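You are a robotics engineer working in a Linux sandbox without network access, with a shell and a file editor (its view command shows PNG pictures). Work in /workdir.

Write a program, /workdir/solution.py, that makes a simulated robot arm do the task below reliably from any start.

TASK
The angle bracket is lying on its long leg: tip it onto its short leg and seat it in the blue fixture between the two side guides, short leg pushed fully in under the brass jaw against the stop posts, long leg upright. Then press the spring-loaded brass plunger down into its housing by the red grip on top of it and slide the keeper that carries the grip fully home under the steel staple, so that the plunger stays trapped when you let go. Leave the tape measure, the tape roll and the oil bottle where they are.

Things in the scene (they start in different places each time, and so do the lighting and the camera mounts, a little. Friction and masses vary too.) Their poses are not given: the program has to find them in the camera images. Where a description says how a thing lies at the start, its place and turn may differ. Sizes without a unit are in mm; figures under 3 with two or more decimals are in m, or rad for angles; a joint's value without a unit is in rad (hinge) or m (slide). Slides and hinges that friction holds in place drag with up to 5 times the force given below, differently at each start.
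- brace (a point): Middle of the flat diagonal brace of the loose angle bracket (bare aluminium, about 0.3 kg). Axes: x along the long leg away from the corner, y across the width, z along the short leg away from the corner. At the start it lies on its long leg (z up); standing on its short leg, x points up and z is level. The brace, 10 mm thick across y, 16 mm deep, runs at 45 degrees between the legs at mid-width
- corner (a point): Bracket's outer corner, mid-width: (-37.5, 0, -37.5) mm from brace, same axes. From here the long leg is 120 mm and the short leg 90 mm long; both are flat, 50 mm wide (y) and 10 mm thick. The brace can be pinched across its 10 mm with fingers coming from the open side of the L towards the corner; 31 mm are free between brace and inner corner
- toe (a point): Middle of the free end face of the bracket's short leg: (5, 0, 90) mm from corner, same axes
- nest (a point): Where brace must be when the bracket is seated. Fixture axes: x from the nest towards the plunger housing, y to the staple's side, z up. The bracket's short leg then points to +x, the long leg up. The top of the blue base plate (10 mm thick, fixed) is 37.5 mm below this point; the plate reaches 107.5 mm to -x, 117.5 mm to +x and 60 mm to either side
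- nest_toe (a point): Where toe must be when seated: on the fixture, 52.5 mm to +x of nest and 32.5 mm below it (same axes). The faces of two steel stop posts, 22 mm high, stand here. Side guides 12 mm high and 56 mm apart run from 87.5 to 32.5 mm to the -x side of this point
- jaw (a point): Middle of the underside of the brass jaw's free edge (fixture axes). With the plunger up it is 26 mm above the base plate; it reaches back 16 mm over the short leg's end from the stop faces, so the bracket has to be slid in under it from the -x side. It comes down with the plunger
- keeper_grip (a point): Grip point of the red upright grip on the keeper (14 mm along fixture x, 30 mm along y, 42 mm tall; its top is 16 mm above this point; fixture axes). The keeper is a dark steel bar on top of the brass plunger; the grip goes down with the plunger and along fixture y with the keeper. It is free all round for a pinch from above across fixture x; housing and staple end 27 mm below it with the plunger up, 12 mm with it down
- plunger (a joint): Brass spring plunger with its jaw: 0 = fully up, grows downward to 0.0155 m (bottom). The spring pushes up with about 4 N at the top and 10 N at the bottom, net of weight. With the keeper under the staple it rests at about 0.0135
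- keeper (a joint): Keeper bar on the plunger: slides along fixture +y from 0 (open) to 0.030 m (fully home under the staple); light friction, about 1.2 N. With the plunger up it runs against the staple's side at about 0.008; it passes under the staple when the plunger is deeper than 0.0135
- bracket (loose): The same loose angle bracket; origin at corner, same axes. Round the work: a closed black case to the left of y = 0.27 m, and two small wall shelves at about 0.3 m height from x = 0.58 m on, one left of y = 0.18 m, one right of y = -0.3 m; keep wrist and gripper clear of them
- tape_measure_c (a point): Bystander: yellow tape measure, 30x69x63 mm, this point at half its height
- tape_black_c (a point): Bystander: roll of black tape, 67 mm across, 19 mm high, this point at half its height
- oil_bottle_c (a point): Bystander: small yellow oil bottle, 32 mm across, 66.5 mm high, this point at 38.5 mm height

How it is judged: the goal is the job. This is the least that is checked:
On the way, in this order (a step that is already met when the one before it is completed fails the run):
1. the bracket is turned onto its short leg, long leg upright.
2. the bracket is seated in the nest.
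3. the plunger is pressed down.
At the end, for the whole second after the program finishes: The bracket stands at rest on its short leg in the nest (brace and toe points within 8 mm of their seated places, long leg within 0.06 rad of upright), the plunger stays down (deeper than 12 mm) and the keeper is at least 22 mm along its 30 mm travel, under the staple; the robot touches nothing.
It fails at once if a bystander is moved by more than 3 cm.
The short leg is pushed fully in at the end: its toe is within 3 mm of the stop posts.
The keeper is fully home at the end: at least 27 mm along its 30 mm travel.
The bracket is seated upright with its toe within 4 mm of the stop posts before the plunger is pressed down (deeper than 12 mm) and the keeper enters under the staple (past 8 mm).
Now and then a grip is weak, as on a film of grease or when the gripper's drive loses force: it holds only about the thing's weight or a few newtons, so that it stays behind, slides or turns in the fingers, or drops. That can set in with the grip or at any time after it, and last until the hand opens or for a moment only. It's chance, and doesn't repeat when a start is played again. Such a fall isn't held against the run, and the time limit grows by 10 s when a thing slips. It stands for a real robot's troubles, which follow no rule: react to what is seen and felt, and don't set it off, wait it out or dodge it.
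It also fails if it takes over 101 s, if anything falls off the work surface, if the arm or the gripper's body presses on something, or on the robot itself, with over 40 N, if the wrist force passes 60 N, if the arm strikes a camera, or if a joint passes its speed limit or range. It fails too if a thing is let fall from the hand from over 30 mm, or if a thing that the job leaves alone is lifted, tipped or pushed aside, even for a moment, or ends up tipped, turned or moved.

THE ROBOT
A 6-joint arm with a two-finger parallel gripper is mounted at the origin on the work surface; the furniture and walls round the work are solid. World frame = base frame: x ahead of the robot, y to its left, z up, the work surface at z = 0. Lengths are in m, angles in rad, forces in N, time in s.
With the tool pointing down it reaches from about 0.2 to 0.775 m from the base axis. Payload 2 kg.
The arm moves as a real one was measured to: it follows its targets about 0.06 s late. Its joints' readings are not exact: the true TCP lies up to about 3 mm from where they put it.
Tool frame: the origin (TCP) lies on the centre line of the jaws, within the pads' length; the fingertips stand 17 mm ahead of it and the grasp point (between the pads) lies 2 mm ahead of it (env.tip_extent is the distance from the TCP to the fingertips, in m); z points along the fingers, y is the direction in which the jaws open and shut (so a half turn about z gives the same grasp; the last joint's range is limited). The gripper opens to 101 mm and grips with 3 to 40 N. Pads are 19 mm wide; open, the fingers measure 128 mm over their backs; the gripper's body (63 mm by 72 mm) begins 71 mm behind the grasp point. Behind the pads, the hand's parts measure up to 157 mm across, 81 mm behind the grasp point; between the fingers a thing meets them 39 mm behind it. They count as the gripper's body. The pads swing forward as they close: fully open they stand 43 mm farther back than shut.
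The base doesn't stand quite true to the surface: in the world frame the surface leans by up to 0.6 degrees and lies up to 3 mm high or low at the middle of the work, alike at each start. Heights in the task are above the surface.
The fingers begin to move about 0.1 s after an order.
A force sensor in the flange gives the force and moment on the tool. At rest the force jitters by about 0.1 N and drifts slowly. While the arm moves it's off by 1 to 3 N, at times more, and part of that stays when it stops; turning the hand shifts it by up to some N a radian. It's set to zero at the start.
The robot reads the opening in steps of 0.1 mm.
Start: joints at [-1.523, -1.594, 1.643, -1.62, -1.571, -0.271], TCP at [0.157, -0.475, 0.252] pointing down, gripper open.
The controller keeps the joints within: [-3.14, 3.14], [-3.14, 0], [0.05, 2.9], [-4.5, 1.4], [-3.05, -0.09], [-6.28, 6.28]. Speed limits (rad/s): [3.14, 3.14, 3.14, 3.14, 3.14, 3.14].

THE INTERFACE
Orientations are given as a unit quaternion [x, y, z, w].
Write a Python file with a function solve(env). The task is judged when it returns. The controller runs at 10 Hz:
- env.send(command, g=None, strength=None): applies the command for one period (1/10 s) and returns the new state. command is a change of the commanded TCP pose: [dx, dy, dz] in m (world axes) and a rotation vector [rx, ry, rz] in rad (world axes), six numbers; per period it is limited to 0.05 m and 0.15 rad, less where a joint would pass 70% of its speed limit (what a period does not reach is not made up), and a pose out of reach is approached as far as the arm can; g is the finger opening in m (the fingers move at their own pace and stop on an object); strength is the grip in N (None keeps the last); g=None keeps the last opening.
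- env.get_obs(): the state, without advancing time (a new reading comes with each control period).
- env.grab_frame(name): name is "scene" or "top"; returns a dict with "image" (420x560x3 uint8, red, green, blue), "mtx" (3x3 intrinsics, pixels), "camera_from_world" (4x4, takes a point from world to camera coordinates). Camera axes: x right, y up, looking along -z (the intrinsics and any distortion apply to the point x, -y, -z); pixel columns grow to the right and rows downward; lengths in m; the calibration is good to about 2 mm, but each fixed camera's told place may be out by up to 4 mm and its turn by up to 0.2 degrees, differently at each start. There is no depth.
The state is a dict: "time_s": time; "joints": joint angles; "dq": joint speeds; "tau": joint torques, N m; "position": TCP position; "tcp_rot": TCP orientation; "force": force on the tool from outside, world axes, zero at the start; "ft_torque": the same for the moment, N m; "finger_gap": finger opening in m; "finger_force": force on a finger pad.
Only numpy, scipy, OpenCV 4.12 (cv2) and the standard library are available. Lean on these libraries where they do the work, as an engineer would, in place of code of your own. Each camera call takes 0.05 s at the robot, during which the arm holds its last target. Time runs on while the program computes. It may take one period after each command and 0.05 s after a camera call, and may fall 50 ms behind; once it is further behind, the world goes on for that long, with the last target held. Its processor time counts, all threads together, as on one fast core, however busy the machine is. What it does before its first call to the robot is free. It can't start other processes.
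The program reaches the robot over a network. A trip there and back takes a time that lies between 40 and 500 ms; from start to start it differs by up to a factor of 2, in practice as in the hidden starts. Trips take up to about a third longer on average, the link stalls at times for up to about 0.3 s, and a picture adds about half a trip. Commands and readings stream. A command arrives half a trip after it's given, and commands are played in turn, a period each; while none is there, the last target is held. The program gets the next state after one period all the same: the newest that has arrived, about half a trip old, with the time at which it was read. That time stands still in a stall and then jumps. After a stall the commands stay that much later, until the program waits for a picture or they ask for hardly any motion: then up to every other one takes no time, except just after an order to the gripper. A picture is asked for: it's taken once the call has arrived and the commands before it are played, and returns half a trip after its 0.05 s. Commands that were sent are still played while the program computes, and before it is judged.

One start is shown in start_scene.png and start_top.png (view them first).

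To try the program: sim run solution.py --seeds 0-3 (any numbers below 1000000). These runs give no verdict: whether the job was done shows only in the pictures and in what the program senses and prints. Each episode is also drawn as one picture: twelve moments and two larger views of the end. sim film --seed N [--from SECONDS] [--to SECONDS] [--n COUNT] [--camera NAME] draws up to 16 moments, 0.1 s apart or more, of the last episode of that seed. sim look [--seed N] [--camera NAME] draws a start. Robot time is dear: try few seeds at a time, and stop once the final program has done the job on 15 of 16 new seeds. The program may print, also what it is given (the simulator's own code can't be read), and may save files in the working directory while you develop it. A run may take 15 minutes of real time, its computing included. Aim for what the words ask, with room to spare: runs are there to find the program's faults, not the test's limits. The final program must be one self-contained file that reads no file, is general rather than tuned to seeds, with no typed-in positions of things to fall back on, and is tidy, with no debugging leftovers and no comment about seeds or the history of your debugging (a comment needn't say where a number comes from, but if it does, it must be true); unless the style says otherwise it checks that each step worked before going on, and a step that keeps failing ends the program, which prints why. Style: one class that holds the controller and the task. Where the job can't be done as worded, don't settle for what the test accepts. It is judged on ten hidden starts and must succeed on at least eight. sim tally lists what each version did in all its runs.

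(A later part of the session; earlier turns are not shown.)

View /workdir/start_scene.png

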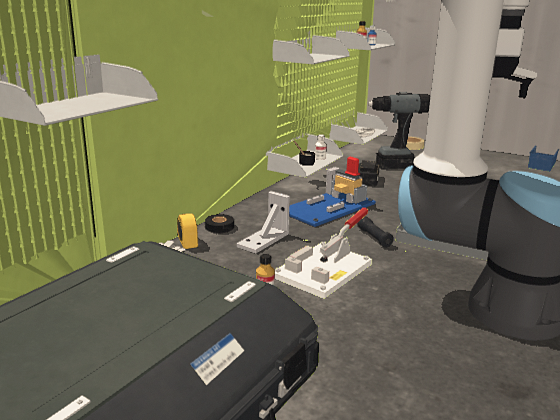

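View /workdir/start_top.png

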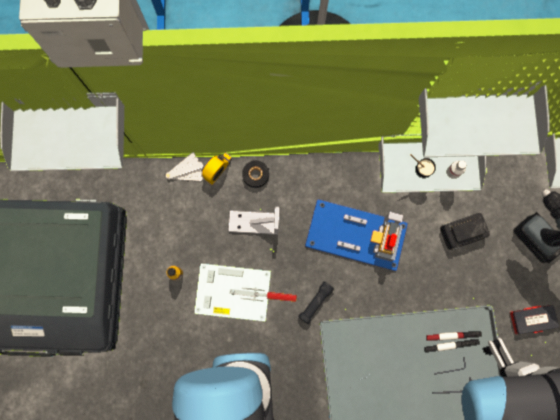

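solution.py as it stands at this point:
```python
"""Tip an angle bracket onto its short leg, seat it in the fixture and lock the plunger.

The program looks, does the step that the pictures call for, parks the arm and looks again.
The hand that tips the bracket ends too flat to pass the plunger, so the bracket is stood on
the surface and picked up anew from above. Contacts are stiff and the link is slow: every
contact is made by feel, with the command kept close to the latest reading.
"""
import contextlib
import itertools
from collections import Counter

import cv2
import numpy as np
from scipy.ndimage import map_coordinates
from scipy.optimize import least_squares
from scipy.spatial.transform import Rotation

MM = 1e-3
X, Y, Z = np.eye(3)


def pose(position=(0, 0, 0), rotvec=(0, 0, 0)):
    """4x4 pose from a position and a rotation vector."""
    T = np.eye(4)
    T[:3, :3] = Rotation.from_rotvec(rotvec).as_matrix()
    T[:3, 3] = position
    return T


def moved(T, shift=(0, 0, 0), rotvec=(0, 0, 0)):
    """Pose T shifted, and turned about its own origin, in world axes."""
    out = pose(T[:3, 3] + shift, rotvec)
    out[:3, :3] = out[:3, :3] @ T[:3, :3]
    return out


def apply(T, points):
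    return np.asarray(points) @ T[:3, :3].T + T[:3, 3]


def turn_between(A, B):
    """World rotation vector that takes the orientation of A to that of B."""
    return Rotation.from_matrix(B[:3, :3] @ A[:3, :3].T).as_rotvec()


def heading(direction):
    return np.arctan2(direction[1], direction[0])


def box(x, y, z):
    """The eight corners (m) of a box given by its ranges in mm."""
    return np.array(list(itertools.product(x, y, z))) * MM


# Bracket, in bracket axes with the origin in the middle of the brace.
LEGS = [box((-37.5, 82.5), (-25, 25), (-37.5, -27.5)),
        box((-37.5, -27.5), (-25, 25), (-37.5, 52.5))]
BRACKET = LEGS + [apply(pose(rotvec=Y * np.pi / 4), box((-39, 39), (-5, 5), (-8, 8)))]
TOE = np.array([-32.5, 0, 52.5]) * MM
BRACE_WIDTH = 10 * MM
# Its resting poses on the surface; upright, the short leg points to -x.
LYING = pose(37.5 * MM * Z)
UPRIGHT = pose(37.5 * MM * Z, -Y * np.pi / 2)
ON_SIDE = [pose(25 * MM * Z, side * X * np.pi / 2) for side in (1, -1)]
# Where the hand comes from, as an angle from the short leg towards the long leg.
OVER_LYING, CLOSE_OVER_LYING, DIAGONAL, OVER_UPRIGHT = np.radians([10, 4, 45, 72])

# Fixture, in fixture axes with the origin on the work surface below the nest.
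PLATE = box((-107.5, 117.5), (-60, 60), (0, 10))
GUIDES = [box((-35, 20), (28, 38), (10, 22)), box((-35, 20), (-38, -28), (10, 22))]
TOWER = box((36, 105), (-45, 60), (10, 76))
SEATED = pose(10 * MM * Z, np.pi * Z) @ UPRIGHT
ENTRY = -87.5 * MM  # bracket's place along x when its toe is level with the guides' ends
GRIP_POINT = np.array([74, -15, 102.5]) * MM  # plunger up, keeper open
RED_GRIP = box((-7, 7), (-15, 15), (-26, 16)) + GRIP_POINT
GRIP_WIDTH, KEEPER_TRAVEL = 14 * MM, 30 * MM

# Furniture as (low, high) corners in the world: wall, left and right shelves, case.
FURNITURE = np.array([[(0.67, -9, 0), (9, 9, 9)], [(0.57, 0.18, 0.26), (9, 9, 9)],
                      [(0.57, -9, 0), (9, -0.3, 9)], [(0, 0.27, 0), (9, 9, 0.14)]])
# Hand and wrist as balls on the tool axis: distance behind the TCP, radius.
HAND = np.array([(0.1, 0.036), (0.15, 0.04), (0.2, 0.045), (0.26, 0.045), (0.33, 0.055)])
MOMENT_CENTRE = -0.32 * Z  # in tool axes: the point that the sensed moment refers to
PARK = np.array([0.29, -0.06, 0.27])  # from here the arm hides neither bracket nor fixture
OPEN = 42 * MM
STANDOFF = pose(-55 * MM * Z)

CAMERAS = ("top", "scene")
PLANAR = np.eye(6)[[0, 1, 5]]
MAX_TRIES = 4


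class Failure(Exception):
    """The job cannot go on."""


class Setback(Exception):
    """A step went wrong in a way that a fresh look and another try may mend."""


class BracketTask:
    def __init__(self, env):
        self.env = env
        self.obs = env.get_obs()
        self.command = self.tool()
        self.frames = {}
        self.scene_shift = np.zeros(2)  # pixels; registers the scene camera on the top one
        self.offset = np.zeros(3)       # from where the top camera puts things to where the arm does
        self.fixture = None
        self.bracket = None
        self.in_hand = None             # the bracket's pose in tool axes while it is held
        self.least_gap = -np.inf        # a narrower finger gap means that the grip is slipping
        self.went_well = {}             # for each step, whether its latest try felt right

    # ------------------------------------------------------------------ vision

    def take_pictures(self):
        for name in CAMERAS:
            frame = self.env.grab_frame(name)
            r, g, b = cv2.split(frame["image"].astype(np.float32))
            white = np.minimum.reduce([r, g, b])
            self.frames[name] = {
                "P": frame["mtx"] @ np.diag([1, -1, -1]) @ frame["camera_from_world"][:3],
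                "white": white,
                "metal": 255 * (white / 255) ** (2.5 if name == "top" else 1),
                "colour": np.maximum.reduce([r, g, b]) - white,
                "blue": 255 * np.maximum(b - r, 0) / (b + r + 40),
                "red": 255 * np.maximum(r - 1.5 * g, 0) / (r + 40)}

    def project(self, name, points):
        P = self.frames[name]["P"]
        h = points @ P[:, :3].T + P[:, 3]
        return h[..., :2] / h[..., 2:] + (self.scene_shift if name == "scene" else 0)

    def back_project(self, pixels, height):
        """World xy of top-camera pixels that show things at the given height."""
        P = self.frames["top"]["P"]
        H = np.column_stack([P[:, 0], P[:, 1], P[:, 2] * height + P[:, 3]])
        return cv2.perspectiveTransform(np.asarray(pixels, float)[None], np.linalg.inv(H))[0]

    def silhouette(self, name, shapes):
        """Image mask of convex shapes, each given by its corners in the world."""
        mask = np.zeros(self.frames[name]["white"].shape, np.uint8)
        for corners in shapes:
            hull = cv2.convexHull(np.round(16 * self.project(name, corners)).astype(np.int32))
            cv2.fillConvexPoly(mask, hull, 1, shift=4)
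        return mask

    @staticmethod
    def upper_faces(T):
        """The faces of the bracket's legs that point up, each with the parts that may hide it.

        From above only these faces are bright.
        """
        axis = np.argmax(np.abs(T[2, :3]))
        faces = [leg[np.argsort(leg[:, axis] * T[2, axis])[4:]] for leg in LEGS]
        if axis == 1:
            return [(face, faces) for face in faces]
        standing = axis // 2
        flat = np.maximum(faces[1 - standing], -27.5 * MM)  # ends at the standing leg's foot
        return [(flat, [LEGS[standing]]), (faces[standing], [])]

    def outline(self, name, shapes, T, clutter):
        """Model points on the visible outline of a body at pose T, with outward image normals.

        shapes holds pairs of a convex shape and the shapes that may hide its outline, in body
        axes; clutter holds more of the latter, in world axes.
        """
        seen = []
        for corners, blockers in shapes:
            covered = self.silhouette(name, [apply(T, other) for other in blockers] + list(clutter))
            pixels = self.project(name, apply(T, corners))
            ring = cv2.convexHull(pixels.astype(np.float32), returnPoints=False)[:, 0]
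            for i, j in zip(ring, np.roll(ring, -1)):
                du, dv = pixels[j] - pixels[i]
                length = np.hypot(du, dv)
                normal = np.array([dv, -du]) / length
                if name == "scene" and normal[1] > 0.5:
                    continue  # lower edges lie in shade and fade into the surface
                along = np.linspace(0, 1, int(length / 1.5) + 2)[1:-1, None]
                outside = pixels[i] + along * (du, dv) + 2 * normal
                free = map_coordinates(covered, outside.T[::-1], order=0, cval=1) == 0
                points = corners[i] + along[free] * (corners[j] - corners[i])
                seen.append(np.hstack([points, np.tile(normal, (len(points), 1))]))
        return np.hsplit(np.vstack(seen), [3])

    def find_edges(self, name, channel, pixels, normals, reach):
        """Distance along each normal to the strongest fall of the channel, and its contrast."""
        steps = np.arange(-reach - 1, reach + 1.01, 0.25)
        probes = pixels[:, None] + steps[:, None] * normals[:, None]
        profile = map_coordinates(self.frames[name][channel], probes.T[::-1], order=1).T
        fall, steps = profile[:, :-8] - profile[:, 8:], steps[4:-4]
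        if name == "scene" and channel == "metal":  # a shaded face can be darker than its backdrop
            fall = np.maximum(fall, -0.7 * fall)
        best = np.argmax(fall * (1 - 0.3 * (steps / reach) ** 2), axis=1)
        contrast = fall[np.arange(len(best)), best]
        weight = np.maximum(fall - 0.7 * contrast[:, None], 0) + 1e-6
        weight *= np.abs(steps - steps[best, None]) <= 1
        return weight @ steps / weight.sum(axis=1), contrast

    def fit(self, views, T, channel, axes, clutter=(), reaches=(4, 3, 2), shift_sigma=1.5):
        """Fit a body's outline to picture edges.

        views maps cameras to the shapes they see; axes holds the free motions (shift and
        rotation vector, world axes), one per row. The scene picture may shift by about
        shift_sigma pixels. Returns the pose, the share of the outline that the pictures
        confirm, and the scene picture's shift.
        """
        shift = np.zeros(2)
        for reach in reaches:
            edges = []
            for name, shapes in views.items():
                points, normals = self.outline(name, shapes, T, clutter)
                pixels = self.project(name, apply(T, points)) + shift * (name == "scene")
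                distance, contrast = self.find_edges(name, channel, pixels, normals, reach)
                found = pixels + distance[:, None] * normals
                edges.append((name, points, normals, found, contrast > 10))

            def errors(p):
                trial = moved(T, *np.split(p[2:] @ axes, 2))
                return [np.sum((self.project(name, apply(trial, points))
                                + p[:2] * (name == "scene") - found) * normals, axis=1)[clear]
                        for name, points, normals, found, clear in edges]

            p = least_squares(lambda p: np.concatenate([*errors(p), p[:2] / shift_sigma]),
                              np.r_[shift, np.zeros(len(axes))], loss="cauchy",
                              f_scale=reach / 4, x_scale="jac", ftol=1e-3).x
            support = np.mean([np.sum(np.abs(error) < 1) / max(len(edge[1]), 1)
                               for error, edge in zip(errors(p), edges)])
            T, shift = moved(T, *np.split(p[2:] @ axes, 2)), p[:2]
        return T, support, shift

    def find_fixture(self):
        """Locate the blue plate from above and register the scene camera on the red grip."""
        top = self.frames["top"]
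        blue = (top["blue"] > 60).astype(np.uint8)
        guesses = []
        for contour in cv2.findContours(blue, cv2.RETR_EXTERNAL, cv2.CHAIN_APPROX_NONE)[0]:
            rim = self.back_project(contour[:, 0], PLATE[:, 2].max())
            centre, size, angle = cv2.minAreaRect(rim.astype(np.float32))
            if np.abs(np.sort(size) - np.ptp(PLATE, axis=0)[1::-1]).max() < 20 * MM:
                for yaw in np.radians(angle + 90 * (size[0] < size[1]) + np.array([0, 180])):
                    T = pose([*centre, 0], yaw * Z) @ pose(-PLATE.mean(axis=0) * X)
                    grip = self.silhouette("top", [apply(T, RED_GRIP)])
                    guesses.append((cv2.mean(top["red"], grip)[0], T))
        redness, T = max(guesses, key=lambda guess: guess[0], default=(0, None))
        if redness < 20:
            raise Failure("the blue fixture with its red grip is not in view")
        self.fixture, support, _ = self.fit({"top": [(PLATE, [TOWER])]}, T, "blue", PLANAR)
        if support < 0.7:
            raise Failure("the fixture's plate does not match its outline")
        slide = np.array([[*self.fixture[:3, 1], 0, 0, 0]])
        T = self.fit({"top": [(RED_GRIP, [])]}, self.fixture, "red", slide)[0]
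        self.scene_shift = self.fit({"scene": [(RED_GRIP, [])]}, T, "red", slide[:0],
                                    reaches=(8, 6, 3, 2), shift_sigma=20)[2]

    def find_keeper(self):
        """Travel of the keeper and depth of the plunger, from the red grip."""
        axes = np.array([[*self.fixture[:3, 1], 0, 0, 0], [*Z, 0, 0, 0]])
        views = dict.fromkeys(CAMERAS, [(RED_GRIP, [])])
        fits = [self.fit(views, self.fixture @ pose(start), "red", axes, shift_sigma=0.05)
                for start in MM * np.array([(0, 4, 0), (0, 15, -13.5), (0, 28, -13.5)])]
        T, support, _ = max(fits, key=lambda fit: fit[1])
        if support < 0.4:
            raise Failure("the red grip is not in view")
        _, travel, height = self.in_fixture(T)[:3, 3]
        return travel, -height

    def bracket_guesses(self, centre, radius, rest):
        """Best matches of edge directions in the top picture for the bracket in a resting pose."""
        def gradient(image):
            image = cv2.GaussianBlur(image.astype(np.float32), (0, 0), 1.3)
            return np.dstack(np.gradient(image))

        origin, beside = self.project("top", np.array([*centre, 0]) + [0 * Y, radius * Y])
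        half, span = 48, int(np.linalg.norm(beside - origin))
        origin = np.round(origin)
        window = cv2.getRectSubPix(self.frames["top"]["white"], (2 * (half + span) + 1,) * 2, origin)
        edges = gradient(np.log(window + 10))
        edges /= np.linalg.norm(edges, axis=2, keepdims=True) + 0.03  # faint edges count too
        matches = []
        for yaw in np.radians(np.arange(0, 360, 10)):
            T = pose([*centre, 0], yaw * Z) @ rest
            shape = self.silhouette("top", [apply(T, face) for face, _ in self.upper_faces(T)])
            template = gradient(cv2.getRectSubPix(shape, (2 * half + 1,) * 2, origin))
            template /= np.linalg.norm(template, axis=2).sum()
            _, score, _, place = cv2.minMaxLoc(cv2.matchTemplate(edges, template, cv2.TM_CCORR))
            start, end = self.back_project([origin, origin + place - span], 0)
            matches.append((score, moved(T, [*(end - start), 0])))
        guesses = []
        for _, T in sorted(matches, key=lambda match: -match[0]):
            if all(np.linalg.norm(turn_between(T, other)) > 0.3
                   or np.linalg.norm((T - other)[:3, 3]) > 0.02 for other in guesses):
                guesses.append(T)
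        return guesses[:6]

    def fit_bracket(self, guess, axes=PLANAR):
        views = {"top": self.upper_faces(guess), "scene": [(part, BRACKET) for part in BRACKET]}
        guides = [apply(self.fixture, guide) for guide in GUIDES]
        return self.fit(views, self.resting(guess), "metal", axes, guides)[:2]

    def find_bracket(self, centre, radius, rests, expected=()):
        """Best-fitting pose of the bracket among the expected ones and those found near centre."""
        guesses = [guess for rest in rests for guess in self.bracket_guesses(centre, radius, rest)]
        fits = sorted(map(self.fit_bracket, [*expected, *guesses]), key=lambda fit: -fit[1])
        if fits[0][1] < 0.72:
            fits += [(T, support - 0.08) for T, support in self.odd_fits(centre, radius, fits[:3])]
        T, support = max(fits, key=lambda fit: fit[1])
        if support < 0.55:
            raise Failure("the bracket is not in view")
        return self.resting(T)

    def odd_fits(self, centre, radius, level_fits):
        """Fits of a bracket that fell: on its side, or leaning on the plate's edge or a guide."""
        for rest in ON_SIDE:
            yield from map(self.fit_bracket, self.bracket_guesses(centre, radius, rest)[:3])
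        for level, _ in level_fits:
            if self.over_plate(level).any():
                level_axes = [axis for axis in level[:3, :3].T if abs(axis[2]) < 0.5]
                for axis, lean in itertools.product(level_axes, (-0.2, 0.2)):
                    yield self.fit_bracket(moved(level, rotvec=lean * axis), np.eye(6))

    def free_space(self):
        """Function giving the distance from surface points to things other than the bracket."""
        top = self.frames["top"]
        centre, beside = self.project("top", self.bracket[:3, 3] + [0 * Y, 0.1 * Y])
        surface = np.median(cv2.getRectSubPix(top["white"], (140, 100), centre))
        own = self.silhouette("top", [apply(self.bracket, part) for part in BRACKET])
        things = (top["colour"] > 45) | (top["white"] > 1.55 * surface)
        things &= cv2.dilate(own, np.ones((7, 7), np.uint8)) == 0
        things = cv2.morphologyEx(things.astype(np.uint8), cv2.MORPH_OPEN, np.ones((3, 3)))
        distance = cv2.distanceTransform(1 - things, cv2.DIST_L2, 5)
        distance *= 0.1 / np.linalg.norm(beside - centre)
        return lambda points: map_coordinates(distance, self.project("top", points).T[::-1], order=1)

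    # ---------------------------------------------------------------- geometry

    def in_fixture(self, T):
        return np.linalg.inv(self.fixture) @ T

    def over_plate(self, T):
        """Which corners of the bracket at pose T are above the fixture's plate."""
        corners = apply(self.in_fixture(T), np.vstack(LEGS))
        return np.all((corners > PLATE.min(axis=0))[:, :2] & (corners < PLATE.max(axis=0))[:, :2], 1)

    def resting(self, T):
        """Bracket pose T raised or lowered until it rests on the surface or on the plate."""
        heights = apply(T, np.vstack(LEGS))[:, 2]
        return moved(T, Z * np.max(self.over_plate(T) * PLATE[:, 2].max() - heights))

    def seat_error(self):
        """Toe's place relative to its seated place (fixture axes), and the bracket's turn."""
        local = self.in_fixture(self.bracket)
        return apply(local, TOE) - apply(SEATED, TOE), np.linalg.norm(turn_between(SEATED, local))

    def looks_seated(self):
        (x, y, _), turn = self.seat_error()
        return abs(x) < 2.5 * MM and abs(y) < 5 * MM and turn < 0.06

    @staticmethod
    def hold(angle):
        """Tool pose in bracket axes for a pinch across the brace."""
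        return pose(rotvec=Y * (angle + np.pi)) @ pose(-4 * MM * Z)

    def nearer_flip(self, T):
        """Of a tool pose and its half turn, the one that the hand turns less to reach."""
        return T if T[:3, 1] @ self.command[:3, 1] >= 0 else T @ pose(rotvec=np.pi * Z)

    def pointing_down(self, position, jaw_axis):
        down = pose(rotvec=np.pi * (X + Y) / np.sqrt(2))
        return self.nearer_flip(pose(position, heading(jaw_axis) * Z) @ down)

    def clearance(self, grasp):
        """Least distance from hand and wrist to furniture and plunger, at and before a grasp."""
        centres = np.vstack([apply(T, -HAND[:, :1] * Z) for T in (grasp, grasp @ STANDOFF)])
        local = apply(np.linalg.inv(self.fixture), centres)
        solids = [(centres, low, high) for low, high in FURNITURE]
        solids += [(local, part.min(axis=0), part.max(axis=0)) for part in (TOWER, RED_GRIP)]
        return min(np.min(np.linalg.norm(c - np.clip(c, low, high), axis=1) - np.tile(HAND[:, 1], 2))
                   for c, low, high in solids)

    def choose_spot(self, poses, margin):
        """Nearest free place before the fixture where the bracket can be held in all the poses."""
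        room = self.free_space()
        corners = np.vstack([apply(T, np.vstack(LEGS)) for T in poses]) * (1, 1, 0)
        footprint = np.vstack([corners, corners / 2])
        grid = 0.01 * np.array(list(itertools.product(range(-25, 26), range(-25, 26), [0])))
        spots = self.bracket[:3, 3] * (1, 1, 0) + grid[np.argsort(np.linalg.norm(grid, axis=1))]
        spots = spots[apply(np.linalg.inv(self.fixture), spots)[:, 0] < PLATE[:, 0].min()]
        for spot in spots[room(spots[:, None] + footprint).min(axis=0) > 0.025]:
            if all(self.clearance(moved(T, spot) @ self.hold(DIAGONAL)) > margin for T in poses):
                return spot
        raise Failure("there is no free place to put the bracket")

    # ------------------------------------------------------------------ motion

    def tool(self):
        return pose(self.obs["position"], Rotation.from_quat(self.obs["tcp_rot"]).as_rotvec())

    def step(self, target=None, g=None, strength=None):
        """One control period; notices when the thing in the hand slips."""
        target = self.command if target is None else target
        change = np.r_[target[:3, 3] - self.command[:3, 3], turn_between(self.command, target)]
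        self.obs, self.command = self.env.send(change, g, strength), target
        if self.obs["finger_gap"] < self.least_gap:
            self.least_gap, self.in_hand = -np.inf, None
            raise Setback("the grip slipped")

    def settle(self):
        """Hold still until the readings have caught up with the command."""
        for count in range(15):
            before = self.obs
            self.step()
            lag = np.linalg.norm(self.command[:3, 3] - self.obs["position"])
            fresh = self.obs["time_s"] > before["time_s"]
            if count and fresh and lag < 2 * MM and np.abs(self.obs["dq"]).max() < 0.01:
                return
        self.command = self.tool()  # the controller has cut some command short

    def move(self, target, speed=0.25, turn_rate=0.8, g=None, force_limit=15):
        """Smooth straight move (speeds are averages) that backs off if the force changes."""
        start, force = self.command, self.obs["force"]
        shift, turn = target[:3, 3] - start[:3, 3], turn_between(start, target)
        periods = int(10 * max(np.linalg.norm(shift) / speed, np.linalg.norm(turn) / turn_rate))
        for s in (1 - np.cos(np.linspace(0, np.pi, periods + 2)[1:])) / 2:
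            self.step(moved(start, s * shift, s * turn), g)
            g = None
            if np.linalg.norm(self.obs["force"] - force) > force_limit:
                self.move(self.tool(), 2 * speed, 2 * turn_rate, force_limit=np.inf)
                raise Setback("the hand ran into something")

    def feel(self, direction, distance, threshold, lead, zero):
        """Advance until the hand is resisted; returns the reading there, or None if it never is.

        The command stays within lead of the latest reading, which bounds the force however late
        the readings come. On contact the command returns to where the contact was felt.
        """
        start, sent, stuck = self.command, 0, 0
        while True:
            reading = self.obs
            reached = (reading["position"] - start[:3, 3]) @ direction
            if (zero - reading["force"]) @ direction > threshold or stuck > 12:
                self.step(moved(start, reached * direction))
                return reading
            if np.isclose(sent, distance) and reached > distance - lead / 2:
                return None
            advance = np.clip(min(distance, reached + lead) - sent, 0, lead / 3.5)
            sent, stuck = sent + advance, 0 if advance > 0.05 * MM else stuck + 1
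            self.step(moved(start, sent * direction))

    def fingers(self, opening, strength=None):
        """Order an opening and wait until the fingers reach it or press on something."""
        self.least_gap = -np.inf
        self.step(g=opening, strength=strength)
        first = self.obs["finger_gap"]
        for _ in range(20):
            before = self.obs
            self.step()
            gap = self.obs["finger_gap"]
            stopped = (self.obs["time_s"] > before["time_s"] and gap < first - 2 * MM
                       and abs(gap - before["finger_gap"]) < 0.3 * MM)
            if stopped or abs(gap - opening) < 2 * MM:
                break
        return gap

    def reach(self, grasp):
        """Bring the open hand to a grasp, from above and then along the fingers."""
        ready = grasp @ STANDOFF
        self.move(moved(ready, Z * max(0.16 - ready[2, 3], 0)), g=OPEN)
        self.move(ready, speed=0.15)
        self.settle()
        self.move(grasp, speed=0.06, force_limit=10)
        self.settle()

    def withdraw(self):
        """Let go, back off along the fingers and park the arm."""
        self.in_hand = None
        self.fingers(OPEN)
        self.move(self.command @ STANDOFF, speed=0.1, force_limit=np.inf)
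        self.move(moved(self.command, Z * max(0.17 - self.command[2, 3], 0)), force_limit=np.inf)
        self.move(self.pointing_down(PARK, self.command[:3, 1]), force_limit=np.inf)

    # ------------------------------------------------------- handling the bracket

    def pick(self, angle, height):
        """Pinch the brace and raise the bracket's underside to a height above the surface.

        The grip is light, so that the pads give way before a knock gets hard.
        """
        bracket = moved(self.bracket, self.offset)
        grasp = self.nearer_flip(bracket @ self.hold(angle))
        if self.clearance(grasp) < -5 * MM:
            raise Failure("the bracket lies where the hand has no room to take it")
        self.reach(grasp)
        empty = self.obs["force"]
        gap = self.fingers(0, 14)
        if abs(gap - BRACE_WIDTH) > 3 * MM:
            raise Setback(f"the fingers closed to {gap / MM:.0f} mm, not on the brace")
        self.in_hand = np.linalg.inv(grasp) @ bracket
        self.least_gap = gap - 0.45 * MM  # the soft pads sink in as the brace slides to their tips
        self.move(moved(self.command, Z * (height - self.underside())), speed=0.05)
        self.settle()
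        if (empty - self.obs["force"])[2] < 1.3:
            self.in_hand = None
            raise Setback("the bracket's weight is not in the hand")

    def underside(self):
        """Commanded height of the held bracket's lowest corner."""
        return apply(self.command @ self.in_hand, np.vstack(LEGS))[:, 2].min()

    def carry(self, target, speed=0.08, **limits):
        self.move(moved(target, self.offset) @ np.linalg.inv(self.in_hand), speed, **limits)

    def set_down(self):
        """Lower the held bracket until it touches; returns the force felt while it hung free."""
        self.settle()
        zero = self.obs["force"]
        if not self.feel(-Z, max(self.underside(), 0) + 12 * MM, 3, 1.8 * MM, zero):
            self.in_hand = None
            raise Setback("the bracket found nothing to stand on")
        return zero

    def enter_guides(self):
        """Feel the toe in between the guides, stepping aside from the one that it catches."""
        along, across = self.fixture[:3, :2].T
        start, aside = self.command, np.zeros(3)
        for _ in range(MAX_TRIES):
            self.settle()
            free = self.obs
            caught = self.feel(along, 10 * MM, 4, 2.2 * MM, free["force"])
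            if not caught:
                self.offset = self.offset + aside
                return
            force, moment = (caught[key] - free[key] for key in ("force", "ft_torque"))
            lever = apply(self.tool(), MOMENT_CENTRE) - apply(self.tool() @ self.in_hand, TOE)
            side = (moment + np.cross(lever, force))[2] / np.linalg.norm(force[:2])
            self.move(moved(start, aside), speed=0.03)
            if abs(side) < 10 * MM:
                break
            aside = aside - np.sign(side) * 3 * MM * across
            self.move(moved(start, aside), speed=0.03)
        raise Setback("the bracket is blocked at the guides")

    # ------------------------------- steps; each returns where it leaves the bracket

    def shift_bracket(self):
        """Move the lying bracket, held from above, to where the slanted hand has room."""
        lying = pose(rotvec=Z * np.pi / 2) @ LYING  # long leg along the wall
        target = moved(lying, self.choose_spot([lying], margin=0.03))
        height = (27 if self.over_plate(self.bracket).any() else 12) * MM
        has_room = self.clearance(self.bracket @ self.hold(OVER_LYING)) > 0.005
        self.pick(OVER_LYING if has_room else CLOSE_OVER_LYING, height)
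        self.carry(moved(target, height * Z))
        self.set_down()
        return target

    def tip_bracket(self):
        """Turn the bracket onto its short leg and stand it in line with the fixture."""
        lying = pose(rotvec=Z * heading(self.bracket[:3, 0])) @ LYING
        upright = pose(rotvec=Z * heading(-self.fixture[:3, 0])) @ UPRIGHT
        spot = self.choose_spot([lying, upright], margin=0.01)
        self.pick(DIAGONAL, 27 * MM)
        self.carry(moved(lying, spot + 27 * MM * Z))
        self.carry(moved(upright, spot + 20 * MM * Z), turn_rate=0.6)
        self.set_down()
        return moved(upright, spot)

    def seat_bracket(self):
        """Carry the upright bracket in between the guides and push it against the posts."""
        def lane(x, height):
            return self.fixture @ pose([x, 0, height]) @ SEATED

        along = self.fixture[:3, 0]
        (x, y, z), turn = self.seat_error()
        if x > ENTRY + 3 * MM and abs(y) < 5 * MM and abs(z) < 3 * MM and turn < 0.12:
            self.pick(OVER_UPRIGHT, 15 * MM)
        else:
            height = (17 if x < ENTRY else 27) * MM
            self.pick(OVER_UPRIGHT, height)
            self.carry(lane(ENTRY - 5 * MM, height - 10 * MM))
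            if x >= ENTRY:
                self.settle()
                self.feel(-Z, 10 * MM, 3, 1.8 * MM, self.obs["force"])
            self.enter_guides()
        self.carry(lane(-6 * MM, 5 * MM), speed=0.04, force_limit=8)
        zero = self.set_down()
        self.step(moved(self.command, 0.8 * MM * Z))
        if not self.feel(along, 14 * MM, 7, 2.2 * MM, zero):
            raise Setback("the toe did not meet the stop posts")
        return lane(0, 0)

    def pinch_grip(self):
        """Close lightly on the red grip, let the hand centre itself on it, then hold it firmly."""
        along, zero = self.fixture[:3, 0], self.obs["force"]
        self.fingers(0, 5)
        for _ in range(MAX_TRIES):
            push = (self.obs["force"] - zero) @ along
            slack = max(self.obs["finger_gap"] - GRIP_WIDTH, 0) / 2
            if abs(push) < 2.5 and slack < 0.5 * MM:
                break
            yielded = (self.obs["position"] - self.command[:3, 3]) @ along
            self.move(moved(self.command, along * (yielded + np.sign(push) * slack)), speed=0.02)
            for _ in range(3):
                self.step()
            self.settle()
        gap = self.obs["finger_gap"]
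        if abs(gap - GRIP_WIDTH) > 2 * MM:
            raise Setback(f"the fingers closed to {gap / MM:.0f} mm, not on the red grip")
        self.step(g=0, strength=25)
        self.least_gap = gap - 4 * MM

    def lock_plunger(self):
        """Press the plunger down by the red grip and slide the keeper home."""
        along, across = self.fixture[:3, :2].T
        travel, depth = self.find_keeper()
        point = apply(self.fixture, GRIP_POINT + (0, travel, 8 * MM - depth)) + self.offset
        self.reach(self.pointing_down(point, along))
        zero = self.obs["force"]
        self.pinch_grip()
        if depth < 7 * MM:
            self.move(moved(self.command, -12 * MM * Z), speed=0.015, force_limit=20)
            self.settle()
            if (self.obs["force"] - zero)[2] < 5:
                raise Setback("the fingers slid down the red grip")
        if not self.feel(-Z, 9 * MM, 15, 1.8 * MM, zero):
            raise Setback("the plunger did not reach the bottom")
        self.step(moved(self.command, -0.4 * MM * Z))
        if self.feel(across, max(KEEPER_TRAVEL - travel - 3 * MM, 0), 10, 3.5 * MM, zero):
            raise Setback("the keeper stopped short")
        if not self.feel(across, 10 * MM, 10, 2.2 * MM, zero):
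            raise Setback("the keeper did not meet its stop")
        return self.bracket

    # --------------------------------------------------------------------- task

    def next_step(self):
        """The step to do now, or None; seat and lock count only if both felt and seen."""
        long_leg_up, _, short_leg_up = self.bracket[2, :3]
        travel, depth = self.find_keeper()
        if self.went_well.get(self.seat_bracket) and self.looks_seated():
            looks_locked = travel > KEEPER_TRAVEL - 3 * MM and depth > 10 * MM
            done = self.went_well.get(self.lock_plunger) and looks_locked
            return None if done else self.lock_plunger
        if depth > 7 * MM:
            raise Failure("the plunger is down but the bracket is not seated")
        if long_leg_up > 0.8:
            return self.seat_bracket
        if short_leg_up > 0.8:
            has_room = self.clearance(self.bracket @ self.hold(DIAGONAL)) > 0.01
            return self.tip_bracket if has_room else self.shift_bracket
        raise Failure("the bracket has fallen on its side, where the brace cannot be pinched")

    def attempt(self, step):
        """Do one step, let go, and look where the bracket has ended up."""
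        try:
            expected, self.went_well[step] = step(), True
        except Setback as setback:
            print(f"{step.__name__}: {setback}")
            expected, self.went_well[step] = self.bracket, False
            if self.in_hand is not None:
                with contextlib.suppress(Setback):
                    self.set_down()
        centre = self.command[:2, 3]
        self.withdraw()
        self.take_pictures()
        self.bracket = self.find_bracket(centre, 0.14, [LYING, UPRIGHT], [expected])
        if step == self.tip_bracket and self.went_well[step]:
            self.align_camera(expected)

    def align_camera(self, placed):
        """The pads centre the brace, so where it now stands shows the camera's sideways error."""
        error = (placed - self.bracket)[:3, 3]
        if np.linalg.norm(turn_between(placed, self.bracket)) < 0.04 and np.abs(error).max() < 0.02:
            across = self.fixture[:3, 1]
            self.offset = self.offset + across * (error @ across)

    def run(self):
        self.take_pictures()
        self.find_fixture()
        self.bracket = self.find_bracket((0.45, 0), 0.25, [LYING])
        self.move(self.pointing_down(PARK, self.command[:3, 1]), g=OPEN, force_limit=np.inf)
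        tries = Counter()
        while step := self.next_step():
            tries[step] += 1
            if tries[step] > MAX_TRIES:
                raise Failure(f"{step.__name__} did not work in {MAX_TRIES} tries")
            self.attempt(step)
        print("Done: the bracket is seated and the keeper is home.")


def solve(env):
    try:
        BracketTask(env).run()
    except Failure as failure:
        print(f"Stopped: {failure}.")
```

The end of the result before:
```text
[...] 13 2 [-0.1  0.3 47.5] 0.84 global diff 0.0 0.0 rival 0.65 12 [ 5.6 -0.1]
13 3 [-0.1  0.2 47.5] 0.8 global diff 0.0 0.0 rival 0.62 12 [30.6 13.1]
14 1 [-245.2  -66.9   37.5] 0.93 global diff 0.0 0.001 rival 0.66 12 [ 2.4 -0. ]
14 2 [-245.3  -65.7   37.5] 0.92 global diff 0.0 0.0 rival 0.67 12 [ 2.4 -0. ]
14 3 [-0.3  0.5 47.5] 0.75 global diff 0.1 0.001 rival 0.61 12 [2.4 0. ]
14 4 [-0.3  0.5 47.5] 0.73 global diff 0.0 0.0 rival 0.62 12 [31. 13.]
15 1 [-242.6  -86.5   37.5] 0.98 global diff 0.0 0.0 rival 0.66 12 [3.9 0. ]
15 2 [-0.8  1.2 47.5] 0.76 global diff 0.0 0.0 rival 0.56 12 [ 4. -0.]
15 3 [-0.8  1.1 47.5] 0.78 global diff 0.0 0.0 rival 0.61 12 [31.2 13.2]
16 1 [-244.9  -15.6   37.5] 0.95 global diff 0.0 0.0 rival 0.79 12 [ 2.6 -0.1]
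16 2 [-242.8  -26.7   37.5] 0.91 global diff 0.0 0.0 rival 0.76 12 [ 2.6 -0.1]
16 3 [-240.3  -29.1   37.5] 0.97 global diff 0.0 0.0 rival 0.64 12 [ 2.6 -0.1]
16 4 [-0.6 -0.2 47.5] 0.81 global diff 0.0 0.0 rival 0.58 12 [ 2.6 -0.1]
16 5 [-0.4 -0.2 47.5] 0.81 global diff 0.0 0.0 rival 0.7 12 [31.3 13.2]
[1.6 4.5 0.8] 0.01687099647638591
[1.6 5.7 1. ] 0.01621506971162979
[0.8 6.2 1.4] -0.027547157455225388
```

```bash
cd /workdir; sed -i 's/abs(side) < 10 \* MM/abs(side) < 8 * MM/' solution.py; sed -n '1,20p;52,125p;355,700p' solution.py; awk 'length>100' solution.py
```

```text
"""Tip an angle bracket onto its short leg, seat it in the fixture and lock the plunger.

The program looks, does the step that the pictures call for, parks the arm and looks again.
The hand that tips the bracket ends too flat to pass the plunger, so the bracket is stood on
the surface and picked up anew from above. Contacts are stiff and the link is slow: every
contact is made by feel, with the command kept close to the latest reading.
"""
import contextlib
import itertools
from collections import Counter

import cv2
import numpy as np
from scipy.ndimage import map_coordinates
from scipy.optimize import least_squares
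from scipy.spatial.transform import Rotation

MM = 1e-3
X, Y, Z = np.eye(3)

    return np.array(list(itertools.product(x, y, z))) * MM


# Bracket, in bracket axes with the origin in the middle of the brace.
LEGS = [box((-37.5, 82.5), (-25, 25), (-37.5, -27.5)),
        box((-37.5, -27.5), (-25, 25), (-37.5, 52.5))]
BRACKET = LEGS + [apply(pose(rotvec=Y * np.pi / 4), box((-39, 39), (-5, 5), (-8, 8)))]
TOE = np.array([-32.5, 0, 52.5]) * MM
BRACE_WIDTH = 10 * MM
# Its resting poses on the surface; upright, the short leg points to -x.
LYING = pose(37.5 * MM * Z)
UPRIGHT = pose(37.5 * MM * Z, -Y * np.pi / 2)
ON_SIDE = [pose(25 * MM * Z, side * X * np.pi / 2) for side in (1, -1)]
# Where the hand comes from, as an angle from the short leg towards the long leg.
OVER_LYING, CLOSE_OVER_LYING, DIAGONAL, OVER_UPRIGHT = np.radians([10, 4, 45, 72])

# Fixture, in fixture axes with the origin on the work surface below the nest.
PLATE = box((-107.5, 117.5), (-60, 60), (0, 10))
GUIDES = [box((-35, 20), (28, 38), (10, 22)), box((-35, 20), (-38, -28), (10, 22))]
TOWER = box((36, 105), (-45, 60), (10, 76))
SEATED = pose(10 * MM * Z, np.pi * Z) @ UPRIGHT
ENTRY = -87.5 * MM  # bracket's place along x when its toe is level with the guides' ends
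GRIP_POINT = np.array([74, -15, 102.5]) * MM  # plunger up, keeper open
RED_GRIP = box((-7, 7), (-15, 15), (-26, 16)) + GRIP_POINT
GRIP_WIDTH, KEEPER_TRAVEL = 14 * MM, 30 * MM

# Furniture as (low, high) corners in the world: wall, left and right shelves, case.
FURNITURE = np.array([[(0.67, -9, 0), (9, 9, 9)], [(0.57, 0.18, 0.26), (9, 9, 9)],
                      [(0.57, -9, 0), (9, -0.3, 9)], [(0, 0.27, 0), (9, 9, 0.14)]])
# Hand and wrist as balls on the tool axis: distance behind the TCP, radius.
HAND = np.array([(0.1, 0.036), (0.15, 0.04), (0.2, 0.045), (0.26, 0.045), (0.33, 0.055)])
MOMENT_CENTRE = -0.32 * Z  # in tool axes: the point that the sensed moment refers to
PARK = np.array([0.29, -0.06, 0.27])  # from here the arm hides neither bracket nor fixture
OPEN = 42 * MM
STANDOFF = pose(-55 * MM * Z)

CAMERAS = ("top", "scene")
PLANAR = np.eye(6)[[0, 1, 5]]
MAX_TRIES = 4


class Failure(Exception):
    """The job cannot go on."""


class Setback(Exception):
    """A step went wrong in a way that a fresh look and another try may mend."""


class BracketTask:
    def __init__(self, env):
        self.env = env
        self.obs = env.get_obs()
        self.command = self.tool()
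        self.frames = {}
        self.scene_shift = np.zeros(2)  # pixels; registers the scene camera on the top one
        self.offset = np.zeros(3)       # from where the top camera puts things to where the arm does
        self.fixture = None
        self.bracket = None
        self.in_hand = None             # the bracket's pose in tool axes while it is held
        self.least_gap = -np.inf        # a narrower finger gap means that the grip is slipping
        self.went_well = {}             # for each step, whether its latest try felt right

    # ------------------------------------------------------------------ vision

    def take_pictures(self):
        for name in CAMERAS:
            frame = self.env.grab_frame(name)
            r, g, b = cv2.split(frame["image"].astype(np.float32))
            white = np.minimum.reduce([r, g, b])
            self.frames[name] = {
                "P": frame["mtx"] @ np.diag([1, -1, -1]) @ frame["camera_from_world"][:3],
                "white": white,
                "metal": 255 * (white / 255) ** (2.5 if name == "top" else 1),

    def looks_seated(self):
        (x, y, _), turn = self.seat_error()
        return abs(x) < 2.5 * MM and abs(y) < 5 * MM and turn < 0.06

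    @staticmethod
    def hold(angle):
        """Tool pose in bracket axes for a pinch across the brace."""
        return pose(rotvec=Y * (angle + np.pi)) @ pose(-4 * MM * Z)

    def nearer_flip(self, T):
        """Of a tool pose and its half turn, the one that the hand turns less to reach."""
        return T if T[:3, 1] @ self.command[:3, 1] >= 0 else T @ pose(rotvec=np.pi * Z)

    def pointing_down(self, position, jaw_axis):
        down = pose(rotvec=np.pi * (X + Y) / np.sqrt(2))
        return self.nearer_flip(pose(position, heading(jaw_axis) * Z) @ down)

    def clearance(self, grasp):
        """Least distance from hand and wrist to furniture and plunger, at and before a grasp."""
        centres = np.vstack([apply(T, -HAND[:, :1] * Z) for T in (grasp, grasp @ STANDOFF)])
        local = apply(np.linalg.inv(self.fixture), centres)
        solids = [(centres, low, high) for low, high in FURNITURE]
        solids += [(local, part.min(axis=0), part.max(axis=0)) for part in (TOWER, RED_GRIP)]
        return min(np.min(np.linalg.norm(c - np.clip(c, low, high), axis=1) - np.tile(HAND[:, 1], 2))
                   for c, low, high in solids)

    def choose_spot(self, poses, margin):
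        """Nearest free place before the fixture where the bracket can be held in all the poses."""
        room = self.free_space()
        corners = np.vstack([apply(T, np.vstack(LEGS)) for T in poses]) * (1, 1, 0)
        footprint = np.vstack([corners, corners / 2])
        grid = 0.01 * np.array(list(itertools.product(range(-25, 26), range(-25, 26), [0])))
        spots = self.bracket[:3, 3] * (1, 1, 0) + grid[np.argsort(np.linalg.norm(grid, axis=1))]
        spots = spots[apply(np.linalg.inv(self.fixture), spots)[:, 0] < PLATE[:, 0].min()]
        for spot in spots[room(spots[:, None] + footprint).min(axis=0) > 0.025]:
            if all(self.clearance(moved(T, spot) @ self.hold(DIAGONAL)) > margin for T in poses):
                return spot
        raise Failure("there is no free place to put the bracket")

    # ------------------------------------------------------------------ motion

    def tool(self):
        return pose(self.obs["position"], Rotation.from_quat(self.obs["tcp_rot"]).as_rotvec())

    def step(self, target=None, g=None, strength=None):
        """One control period; notices when the thing in the hand slips."""
        target = self.command if target is None else target
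        change = np.r_[target[:3, 3] - self.command[:3, 3], turn_between(self.command, target)]
        self.obs, self.command = self.env.send(change, g, strength), target
        if self.obs["finger_gap"] < self.least_gap:
            self.least_gap, self.in_hand = -np.inf, None
            raise Setback("the grip slipped")

    def settle(self):
        """Hold still until the readings have caught up with the command."""
        for count in range(15):
            before = self.obs
            self.step()
            lag = np.linalg.norm(self.command[:3, 3] - self.obs["position"])
            fresh = self.obs["time_s"] > before["time_s"]
            if count and fresh and lag < 2 * MM and np.abs(self.obs["dq"]).max() < 0.01:
                return
        self.command = self.tool()  # the controller has cut some command short

    def move(self, target, speed=0.25, turn_rate=0.8, g=None, force_limit=15):
        """Smooth straight move (speeds are averages) that backs off if the force changes."""
        start, force = self.command, self.obs["force"]
        shift, turn = target[:3, 3] - start[:3, 3], turn_between(start, target)
        periods = int(10 * max(np.linalg.norm(shift) / speed, np.linalg.norm(turn) / turn_rate))
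        for s in (1 - np.cos(np.linspace(0, np.pi, periods + 2)[1:])) / 2:
            self.step(moved(start, s * shift, s * turn), g)
            g = None
            if np.linalg.norm(self.obs["force"] - force) > force_limit:
                self.move(self.tool(), 2 * speed, 2 * turn_rate, force_limit=np.inf)
                raise Setback("the hand ran into something")

    def feel(self, direction, distance, threshold, lead, zero):
        """Advance until the hand is resisted; returns the reading there, or None if it never is.

        The command stays within lead of the latest reading, which bounds the force however late
        the readings come. On contact the command returns to where the contact was felt.
        """
        start, sent, stuck = self.command, 0, 0
        while True:
            reading = self.obs
            reached = (reading["position"] - start[:3, 3]) @ direction
            if (zero - reading["force"]) @ direction > threshold or stuck > 12:
                self.step(moved(start, reached * direction))
                return reading
            if np.isclose(sent, distance) and reached > distance - lead / 2:
                return None
            advance = np.clip(min(distance, reached + lead) - sent, 0, lead / 3.5)
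            sent, stuck = sent + advance, 0 if advance > 0.05 * MM else stuck + 1
            self.step(moved(start, sent * direction))

    def fingers(self, opening, strength=None):
        """Order an opening and wait until the fingers reach it or press on something."""
        self.least_gap = -np.inf
        self.step(g=opening, strength=strength)
        first = self.obs["finger_gap"]
        for _ in range(20):
            before = self.obs
            self.step()
            gap = self.obs["finger_gap"]
            stopped = (self.obs["time_s"] > before["time_s"] and gap < first - 2 * MM
                       and abs(gap - before["finger_gap"]) < 0.3 * MM)
            if stopped or abs(gap - opening) < 2 * MM:
                break
        return gap

    def reach(self, grasp):
        """Bring the open hand to a grasp, from above and then along the fingers."""
        ready = grasp @ STANDOFF
        self.move(moved(ready, Z * max(0.16 - ready[2, 3], 0)), g=OPEN)
        self.move(ready, speed=0.15)
        self.settle()
        self.move(grasp, speed=0.06, force_limit=10)
        self.settle()

    def withdraw(self):
        """Let go, back off along the fingers and park the arm."""
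        self.in_hand = None
        self.fingers(OPEN)
        self.move(self.command @ STANDOFF, speed=0.1, force_limit=np.inf)
        self.move(moved(self.command, Z * max(0.17 - self.command[2, 3], 0)), force_limit=np.inf)
        self.move(self.pointing_down(PARK, self.command[:3, 1]), force_limit=np.inf)

    # ------------------------------------------------------- handling the bracket

    def pick(self, angle, height):
        """Pinch the brace and raise the bracket's underside to a height above the surface.

        The grip is light, so that the pads give way before a knock gets hard.
        """
        bracket = moved(self.bracket, self.offset)
        grasp = self.nearer_flip(bracket @ self.hold(angle))
        if self.clearance(grasp) < -5 * MM:
            raise Failure("the bracket lies where the hand has no room to take it")
        self.reach(grasp)
        empty = self.obs["force"]
        gap = self.fingers(0, 14)
        if abs(gap - BRACE_WIDTH) > 3 * MM:
            raise Setback(f"the fingers closed to {gap / MM:.0f} mm, not on the brace")
        self.in_hand = np.linalg.inv(grasp) @ bracket
        self.least_gap = gap - 0.45 * MM  # the soft pads sink in as the brace slides to their tips
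        self.move(moved(self.command, Z * (height - self.underside())), speed=0.05)
        self.settle()
        if (empty - self.obs["force"])[2] < 1.3:
            self.in_hand = None
            raise Setback("the bracket's weight is not in the hand")

    def underside(self):
        """Commanded height of the held bracket's lowest corner."""
        return apply(self.command @ self.in_hand, np.vstack(LEGS))[:, 2].min()

    def carry(self, target, speed=0.08, **limits):
        self.move(moved(target, self.offset) @ np.linalg.inv(self.in_hand), speed, **limits)

    def set_down(self):
        """Lower the held bracket until it touches; returns the force felt while it hung free."""
        self.settle()
        zero = self.obs["force"]
        if not self.feel(-Z, max(self.underside(), 0) + 12 * MM, 3, 1.8 * MM, zero):
            self.in_hand = None
            raise Setback("the bracket found nothing to stand on")
        return zero

    def enter_guides(self):
        """Feel the toe in between the guides, stepping aside from the one that it catches."""
        along, across = self.fixture[:3, :2].T
        start, aside = self.command, np.zeros(3)
        for _ in range(MAX_TRIES):
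            self.settle()
            free = self.obs
            caught = self.feel(along, 10 * MM, 4, 2.2 * MM, free["force"])
            if not caught:
                self.offset = self.offset + aside
                return
            force, moment = (caught[key] - free[key] for key in ("force", "ft_torque"))
            lever = apply(self.tool(), MOMENT_CENTRE) - apply(self.tool() @ self.in_hand, TOE)
            side = (moment + np.cross(lever, force))[2] / np.linalg.norm(force[:2])
            self.move(moved(start, aside), speed=0.03)
            if abs(side) < 8 * MM:
                break
            aside = aside - np.sign(side) * 3 * MM * across
            self.move(moved(start, aside), speed=0.03)
        raise Setback("the bracket is blocked at the guides")

    # ------------------------------- steps; each returns where it leaves the bracket

    def shift_bracket(self):
        """Move the lying bracket, held from above, to where the slanted hand has room."""
        lying = pose(rotvec=Z * np.pi / 2) @ LYING  # long leg along the wall
        target = moved(lying, self.choose_spot([lying], margin=0.03))
        height = (27 if self.over_plate(self.bracket).any() else 12) * MM
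        has_room = self.clearance(self.bracket @ self.hold(OVER_LYING)) > 0.005
        self.pick(OVER_LYING if has_room else CLOSE_OVER_LYING, height)
        self.carry(moved(target, height * Z))
        self.set_down()
        return target

    def tip_bracket(self):
        """Turn the bracket onto its short leg and stand it in line with the fixture."""
        lying = pose(rotvec=Z * heading(self.bracket[:3, 0])) @ LYING
        upright = pose(rotvec=Z * heading(-self.fixture[:3, 0])) @ UPRIGHT
        spot = self.choose_spot([lying, upright], margin=0.01)
        self.pick(DIAGONAL, 27 * MM)
        self.carry(moved(lying, spot + 27 * MM * Z))
        self.carry(moved(upright, spot + 20 * MM * Z), turn_rate=0.6)
        self.set_down()
        return moved(upright, spot)

    def seat_bracket(self):
        """Carry the upright bracket in between the guides and push it against the posts."""
        def lane(x, height):
            return self.fixture @ pose([x, 0, height]) @ SEATED

        along = self.fixture[:3, 0]
        (x, y, z), turn = self.seat_error()
        if x > ENTRY + 3 * MM and abs(y) < 5 * MM and abs(z) < 3 * MM and turn < 0.12:
            self.pick(OVER_UPRIGHT, 15 * MM)
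        else:
            height = (17 if x < ENTRY else 27) * MM
            self.pick(OVER_UPRIGHT, height)
            self.carry(lane(ENTRY - 5 * MM, height - 10 * MM))
            if x >= ENTRY:
                self.settle()
                self.feel(-Z, 10 * MM, 3, 1.8 * MM, self.obs["force"])
            self.enter_guides()
        self.carry(lane(-6 * MM, 5 * MM), speed=0.04, force_limit=8)
        zero = self.set_down()
        self.step(moved(self.command, 0.8 * MM * Z))
        if not self.feel(along, 14 * MM, 7, 2.2 * MM, zero):
            raise Setback("the toe did not meet the stop posts")
        return lane(0, 0)

    def pinch_grip(self):
        """Close lightly on the red grip, let the hand centre itself on it, then hold it firmly."""
        along, zero = self.fixture[:3, 0], self.obs["force"]
        self.fingers(0, 5)
        for _ in range(MAX_TRIES):
            push = (self.obs["force"] - zero) @ along
            slack = max(self.obs["finger_gap"] - GRIP_WIDTH, 0) / 2
            if abs(push) < 2.5 and slack < 0.5 * MM:
                break
            yielded = (self.obs["position"] - self.command[:3, 3]) @ along
            self.move(moved(self.command, along * (yielded + np.sign(push) * slack)), speed=0.02)
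            for _ in range(3):
                self.step()
            self.settle()
        gap = self.obs["finger_gap"]
        if abs(gap - GRIP_WIDTH) > 2 * MM:
            raise Setback(f"the fingers closed to {gap / MM:.0f} mm, not on the red grip")
        self.step(g=0, strength=25)
        self.least_gap = gap - 4 * MM

    def lock_plunger(self):
        """Press the plunger down by the red grip and slide the keeper home."""
        along, across = self.fixture[:3, :2].T
        travel, depth = self.find_keeper()
        point = apply(self.fixture, GRIP_POINT + (0, travel, 8 * MM - depth)) + self.offset
        self.reach(self.pointing_down(point, along))
        zero = self.obs["force"]
        self.pinch_grip()
        if depth < 7 * MM:
            self.move(moved(self.command, -12 * MM * Z), speed=0.015, force_limit=20)
            self.settle()
            if (self.obs["force"] - zero)[2] < 5:
                raise Setback("the fingers slid down the red grip")
        if not self.feel(-Z, 9 * MM, 15, 1.8 * MM, zero):
            raise Setback("the plunger did not reach the bottom")
        self.step(moved(self.command, -0.4 * MM * Z))
        if self.feel(across, max(KEEPER_TRAVEL - travel - 3 * MM, 0), 10, 3.5 * MM, zero):
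            raise Setback("the keeper stopped short")
        if not self.feel(across, 10 * MM, 10, 2.2 * MM, zero):
            raise Setback("the keeper did not meet its stop")
        return self.bracket

    # --------------------------------------------------------------------- task

    def next_step(self):
        """The step to do now, or None; seat and lock count only if both felt and seen."""
        long_leg_up, _, short_leg_up = self.bracket[2, :3]
        travel, depth = self.find_keeper()
        if self.went_well.get(self.seat_bracket) and self.looks_seated():
            looks_locked = travel > KEEPER_TRAVEL - 3 * MM and depth > 10 * MM
            done = self.went_well.get(self.lock_plunger) and looks_locked
            return None if done else self.lock_plunger
        if depth > 7 * MM:
            raise Failure("the plunger is down but the bracket is not seated")
        if long_leg_up > 0.8:
            return self.seat_bracket
        if short_leg_up > 0.8:
            has_room = self.clearance(self.bracket @ self.hold(DIAGONAL)) > 0.01
            return self.tip_bracket if has_room else self.shift_bracket
        raise Failure("the bracket has fallen on its side, where the brace cannot be pinched")

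    def attempt(self, step):
        """Do one step, let go, and look where the bracket has ended up."""
        try:
            expected, self.went_well[step] = step(), True
        except Setback as setback:
            print(f"{step.__name__}: {setback}")
            expected, self.went_well[step] = self.bracket, False
            if self.in_hand is not None:
                with contextlib.suppress(Setback):
                    self.set_down()
        centre = self.command[:2, 3]
        self.withdraw()
        self.take_pictures()
        self.bracket = self.find_bracket(centre, 0.14, [LYING, UPRIGHT], [expected])
        if step == self.tip_bracket and self.went_well[step]:
            self.align_camera(expected)

    def align_camera(self, placed):
        """The pads centre the brace, so where it now stands shows the camera's sideways error."""
        error = (placed - self.bracket)[:3, 3]
        if np.linalg.norm(turn_between(placed, self.bracket)) < 0.04 and np.abs(error).max() < 0.02:
            across = self.fixture[:3, 1]
            self.offset = self.offset + across * (error @ across)

    def run(self):
        self.take_pictures()
        self.find_fixture()
        self.bracket = self.find_bracket((0.45, 0), 0.25, [LYING])
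        self.move(self.pointing_down(PARK, self.command[:3, 1]), g=OPEN, force_limit=np.inf)
        tries = Counter()
        while step := self.next_step():
            tries[step] += 1
            if tries[step] > MAX_TRIES:
                raise Failure(f"{step.__name__} did not work in {MAX_TRIES} tries")
            self.attempt(step)
        print("Done: the bracket is seated and the keeper is home.")


def solve(env):
    try:
        BracketTask(env).run()
    except Failure as failure:
        print(f"Stopped: {failure}.")
        self.offset = np.zeros(3)       # from where the top camera puts things to where the arm does
        window = cv2.getRectSubPix(self.frames["top"]["white"], (2 * (half + span) + 1,) * 2, origin)
        return lambda points: map_coordinates(distance, self.project("top", points).T[::-1], order=1)
        return np.all((corners > PLATE.min(axis=0))[:, :2] & (corners < PLATE.max(axis=0))[:, :2], 1)
        return min(np.min(np.linalg.norm(c - np.clip(c, low, high), axis=1) - np.tile(HAND[:, 1], 2))
```

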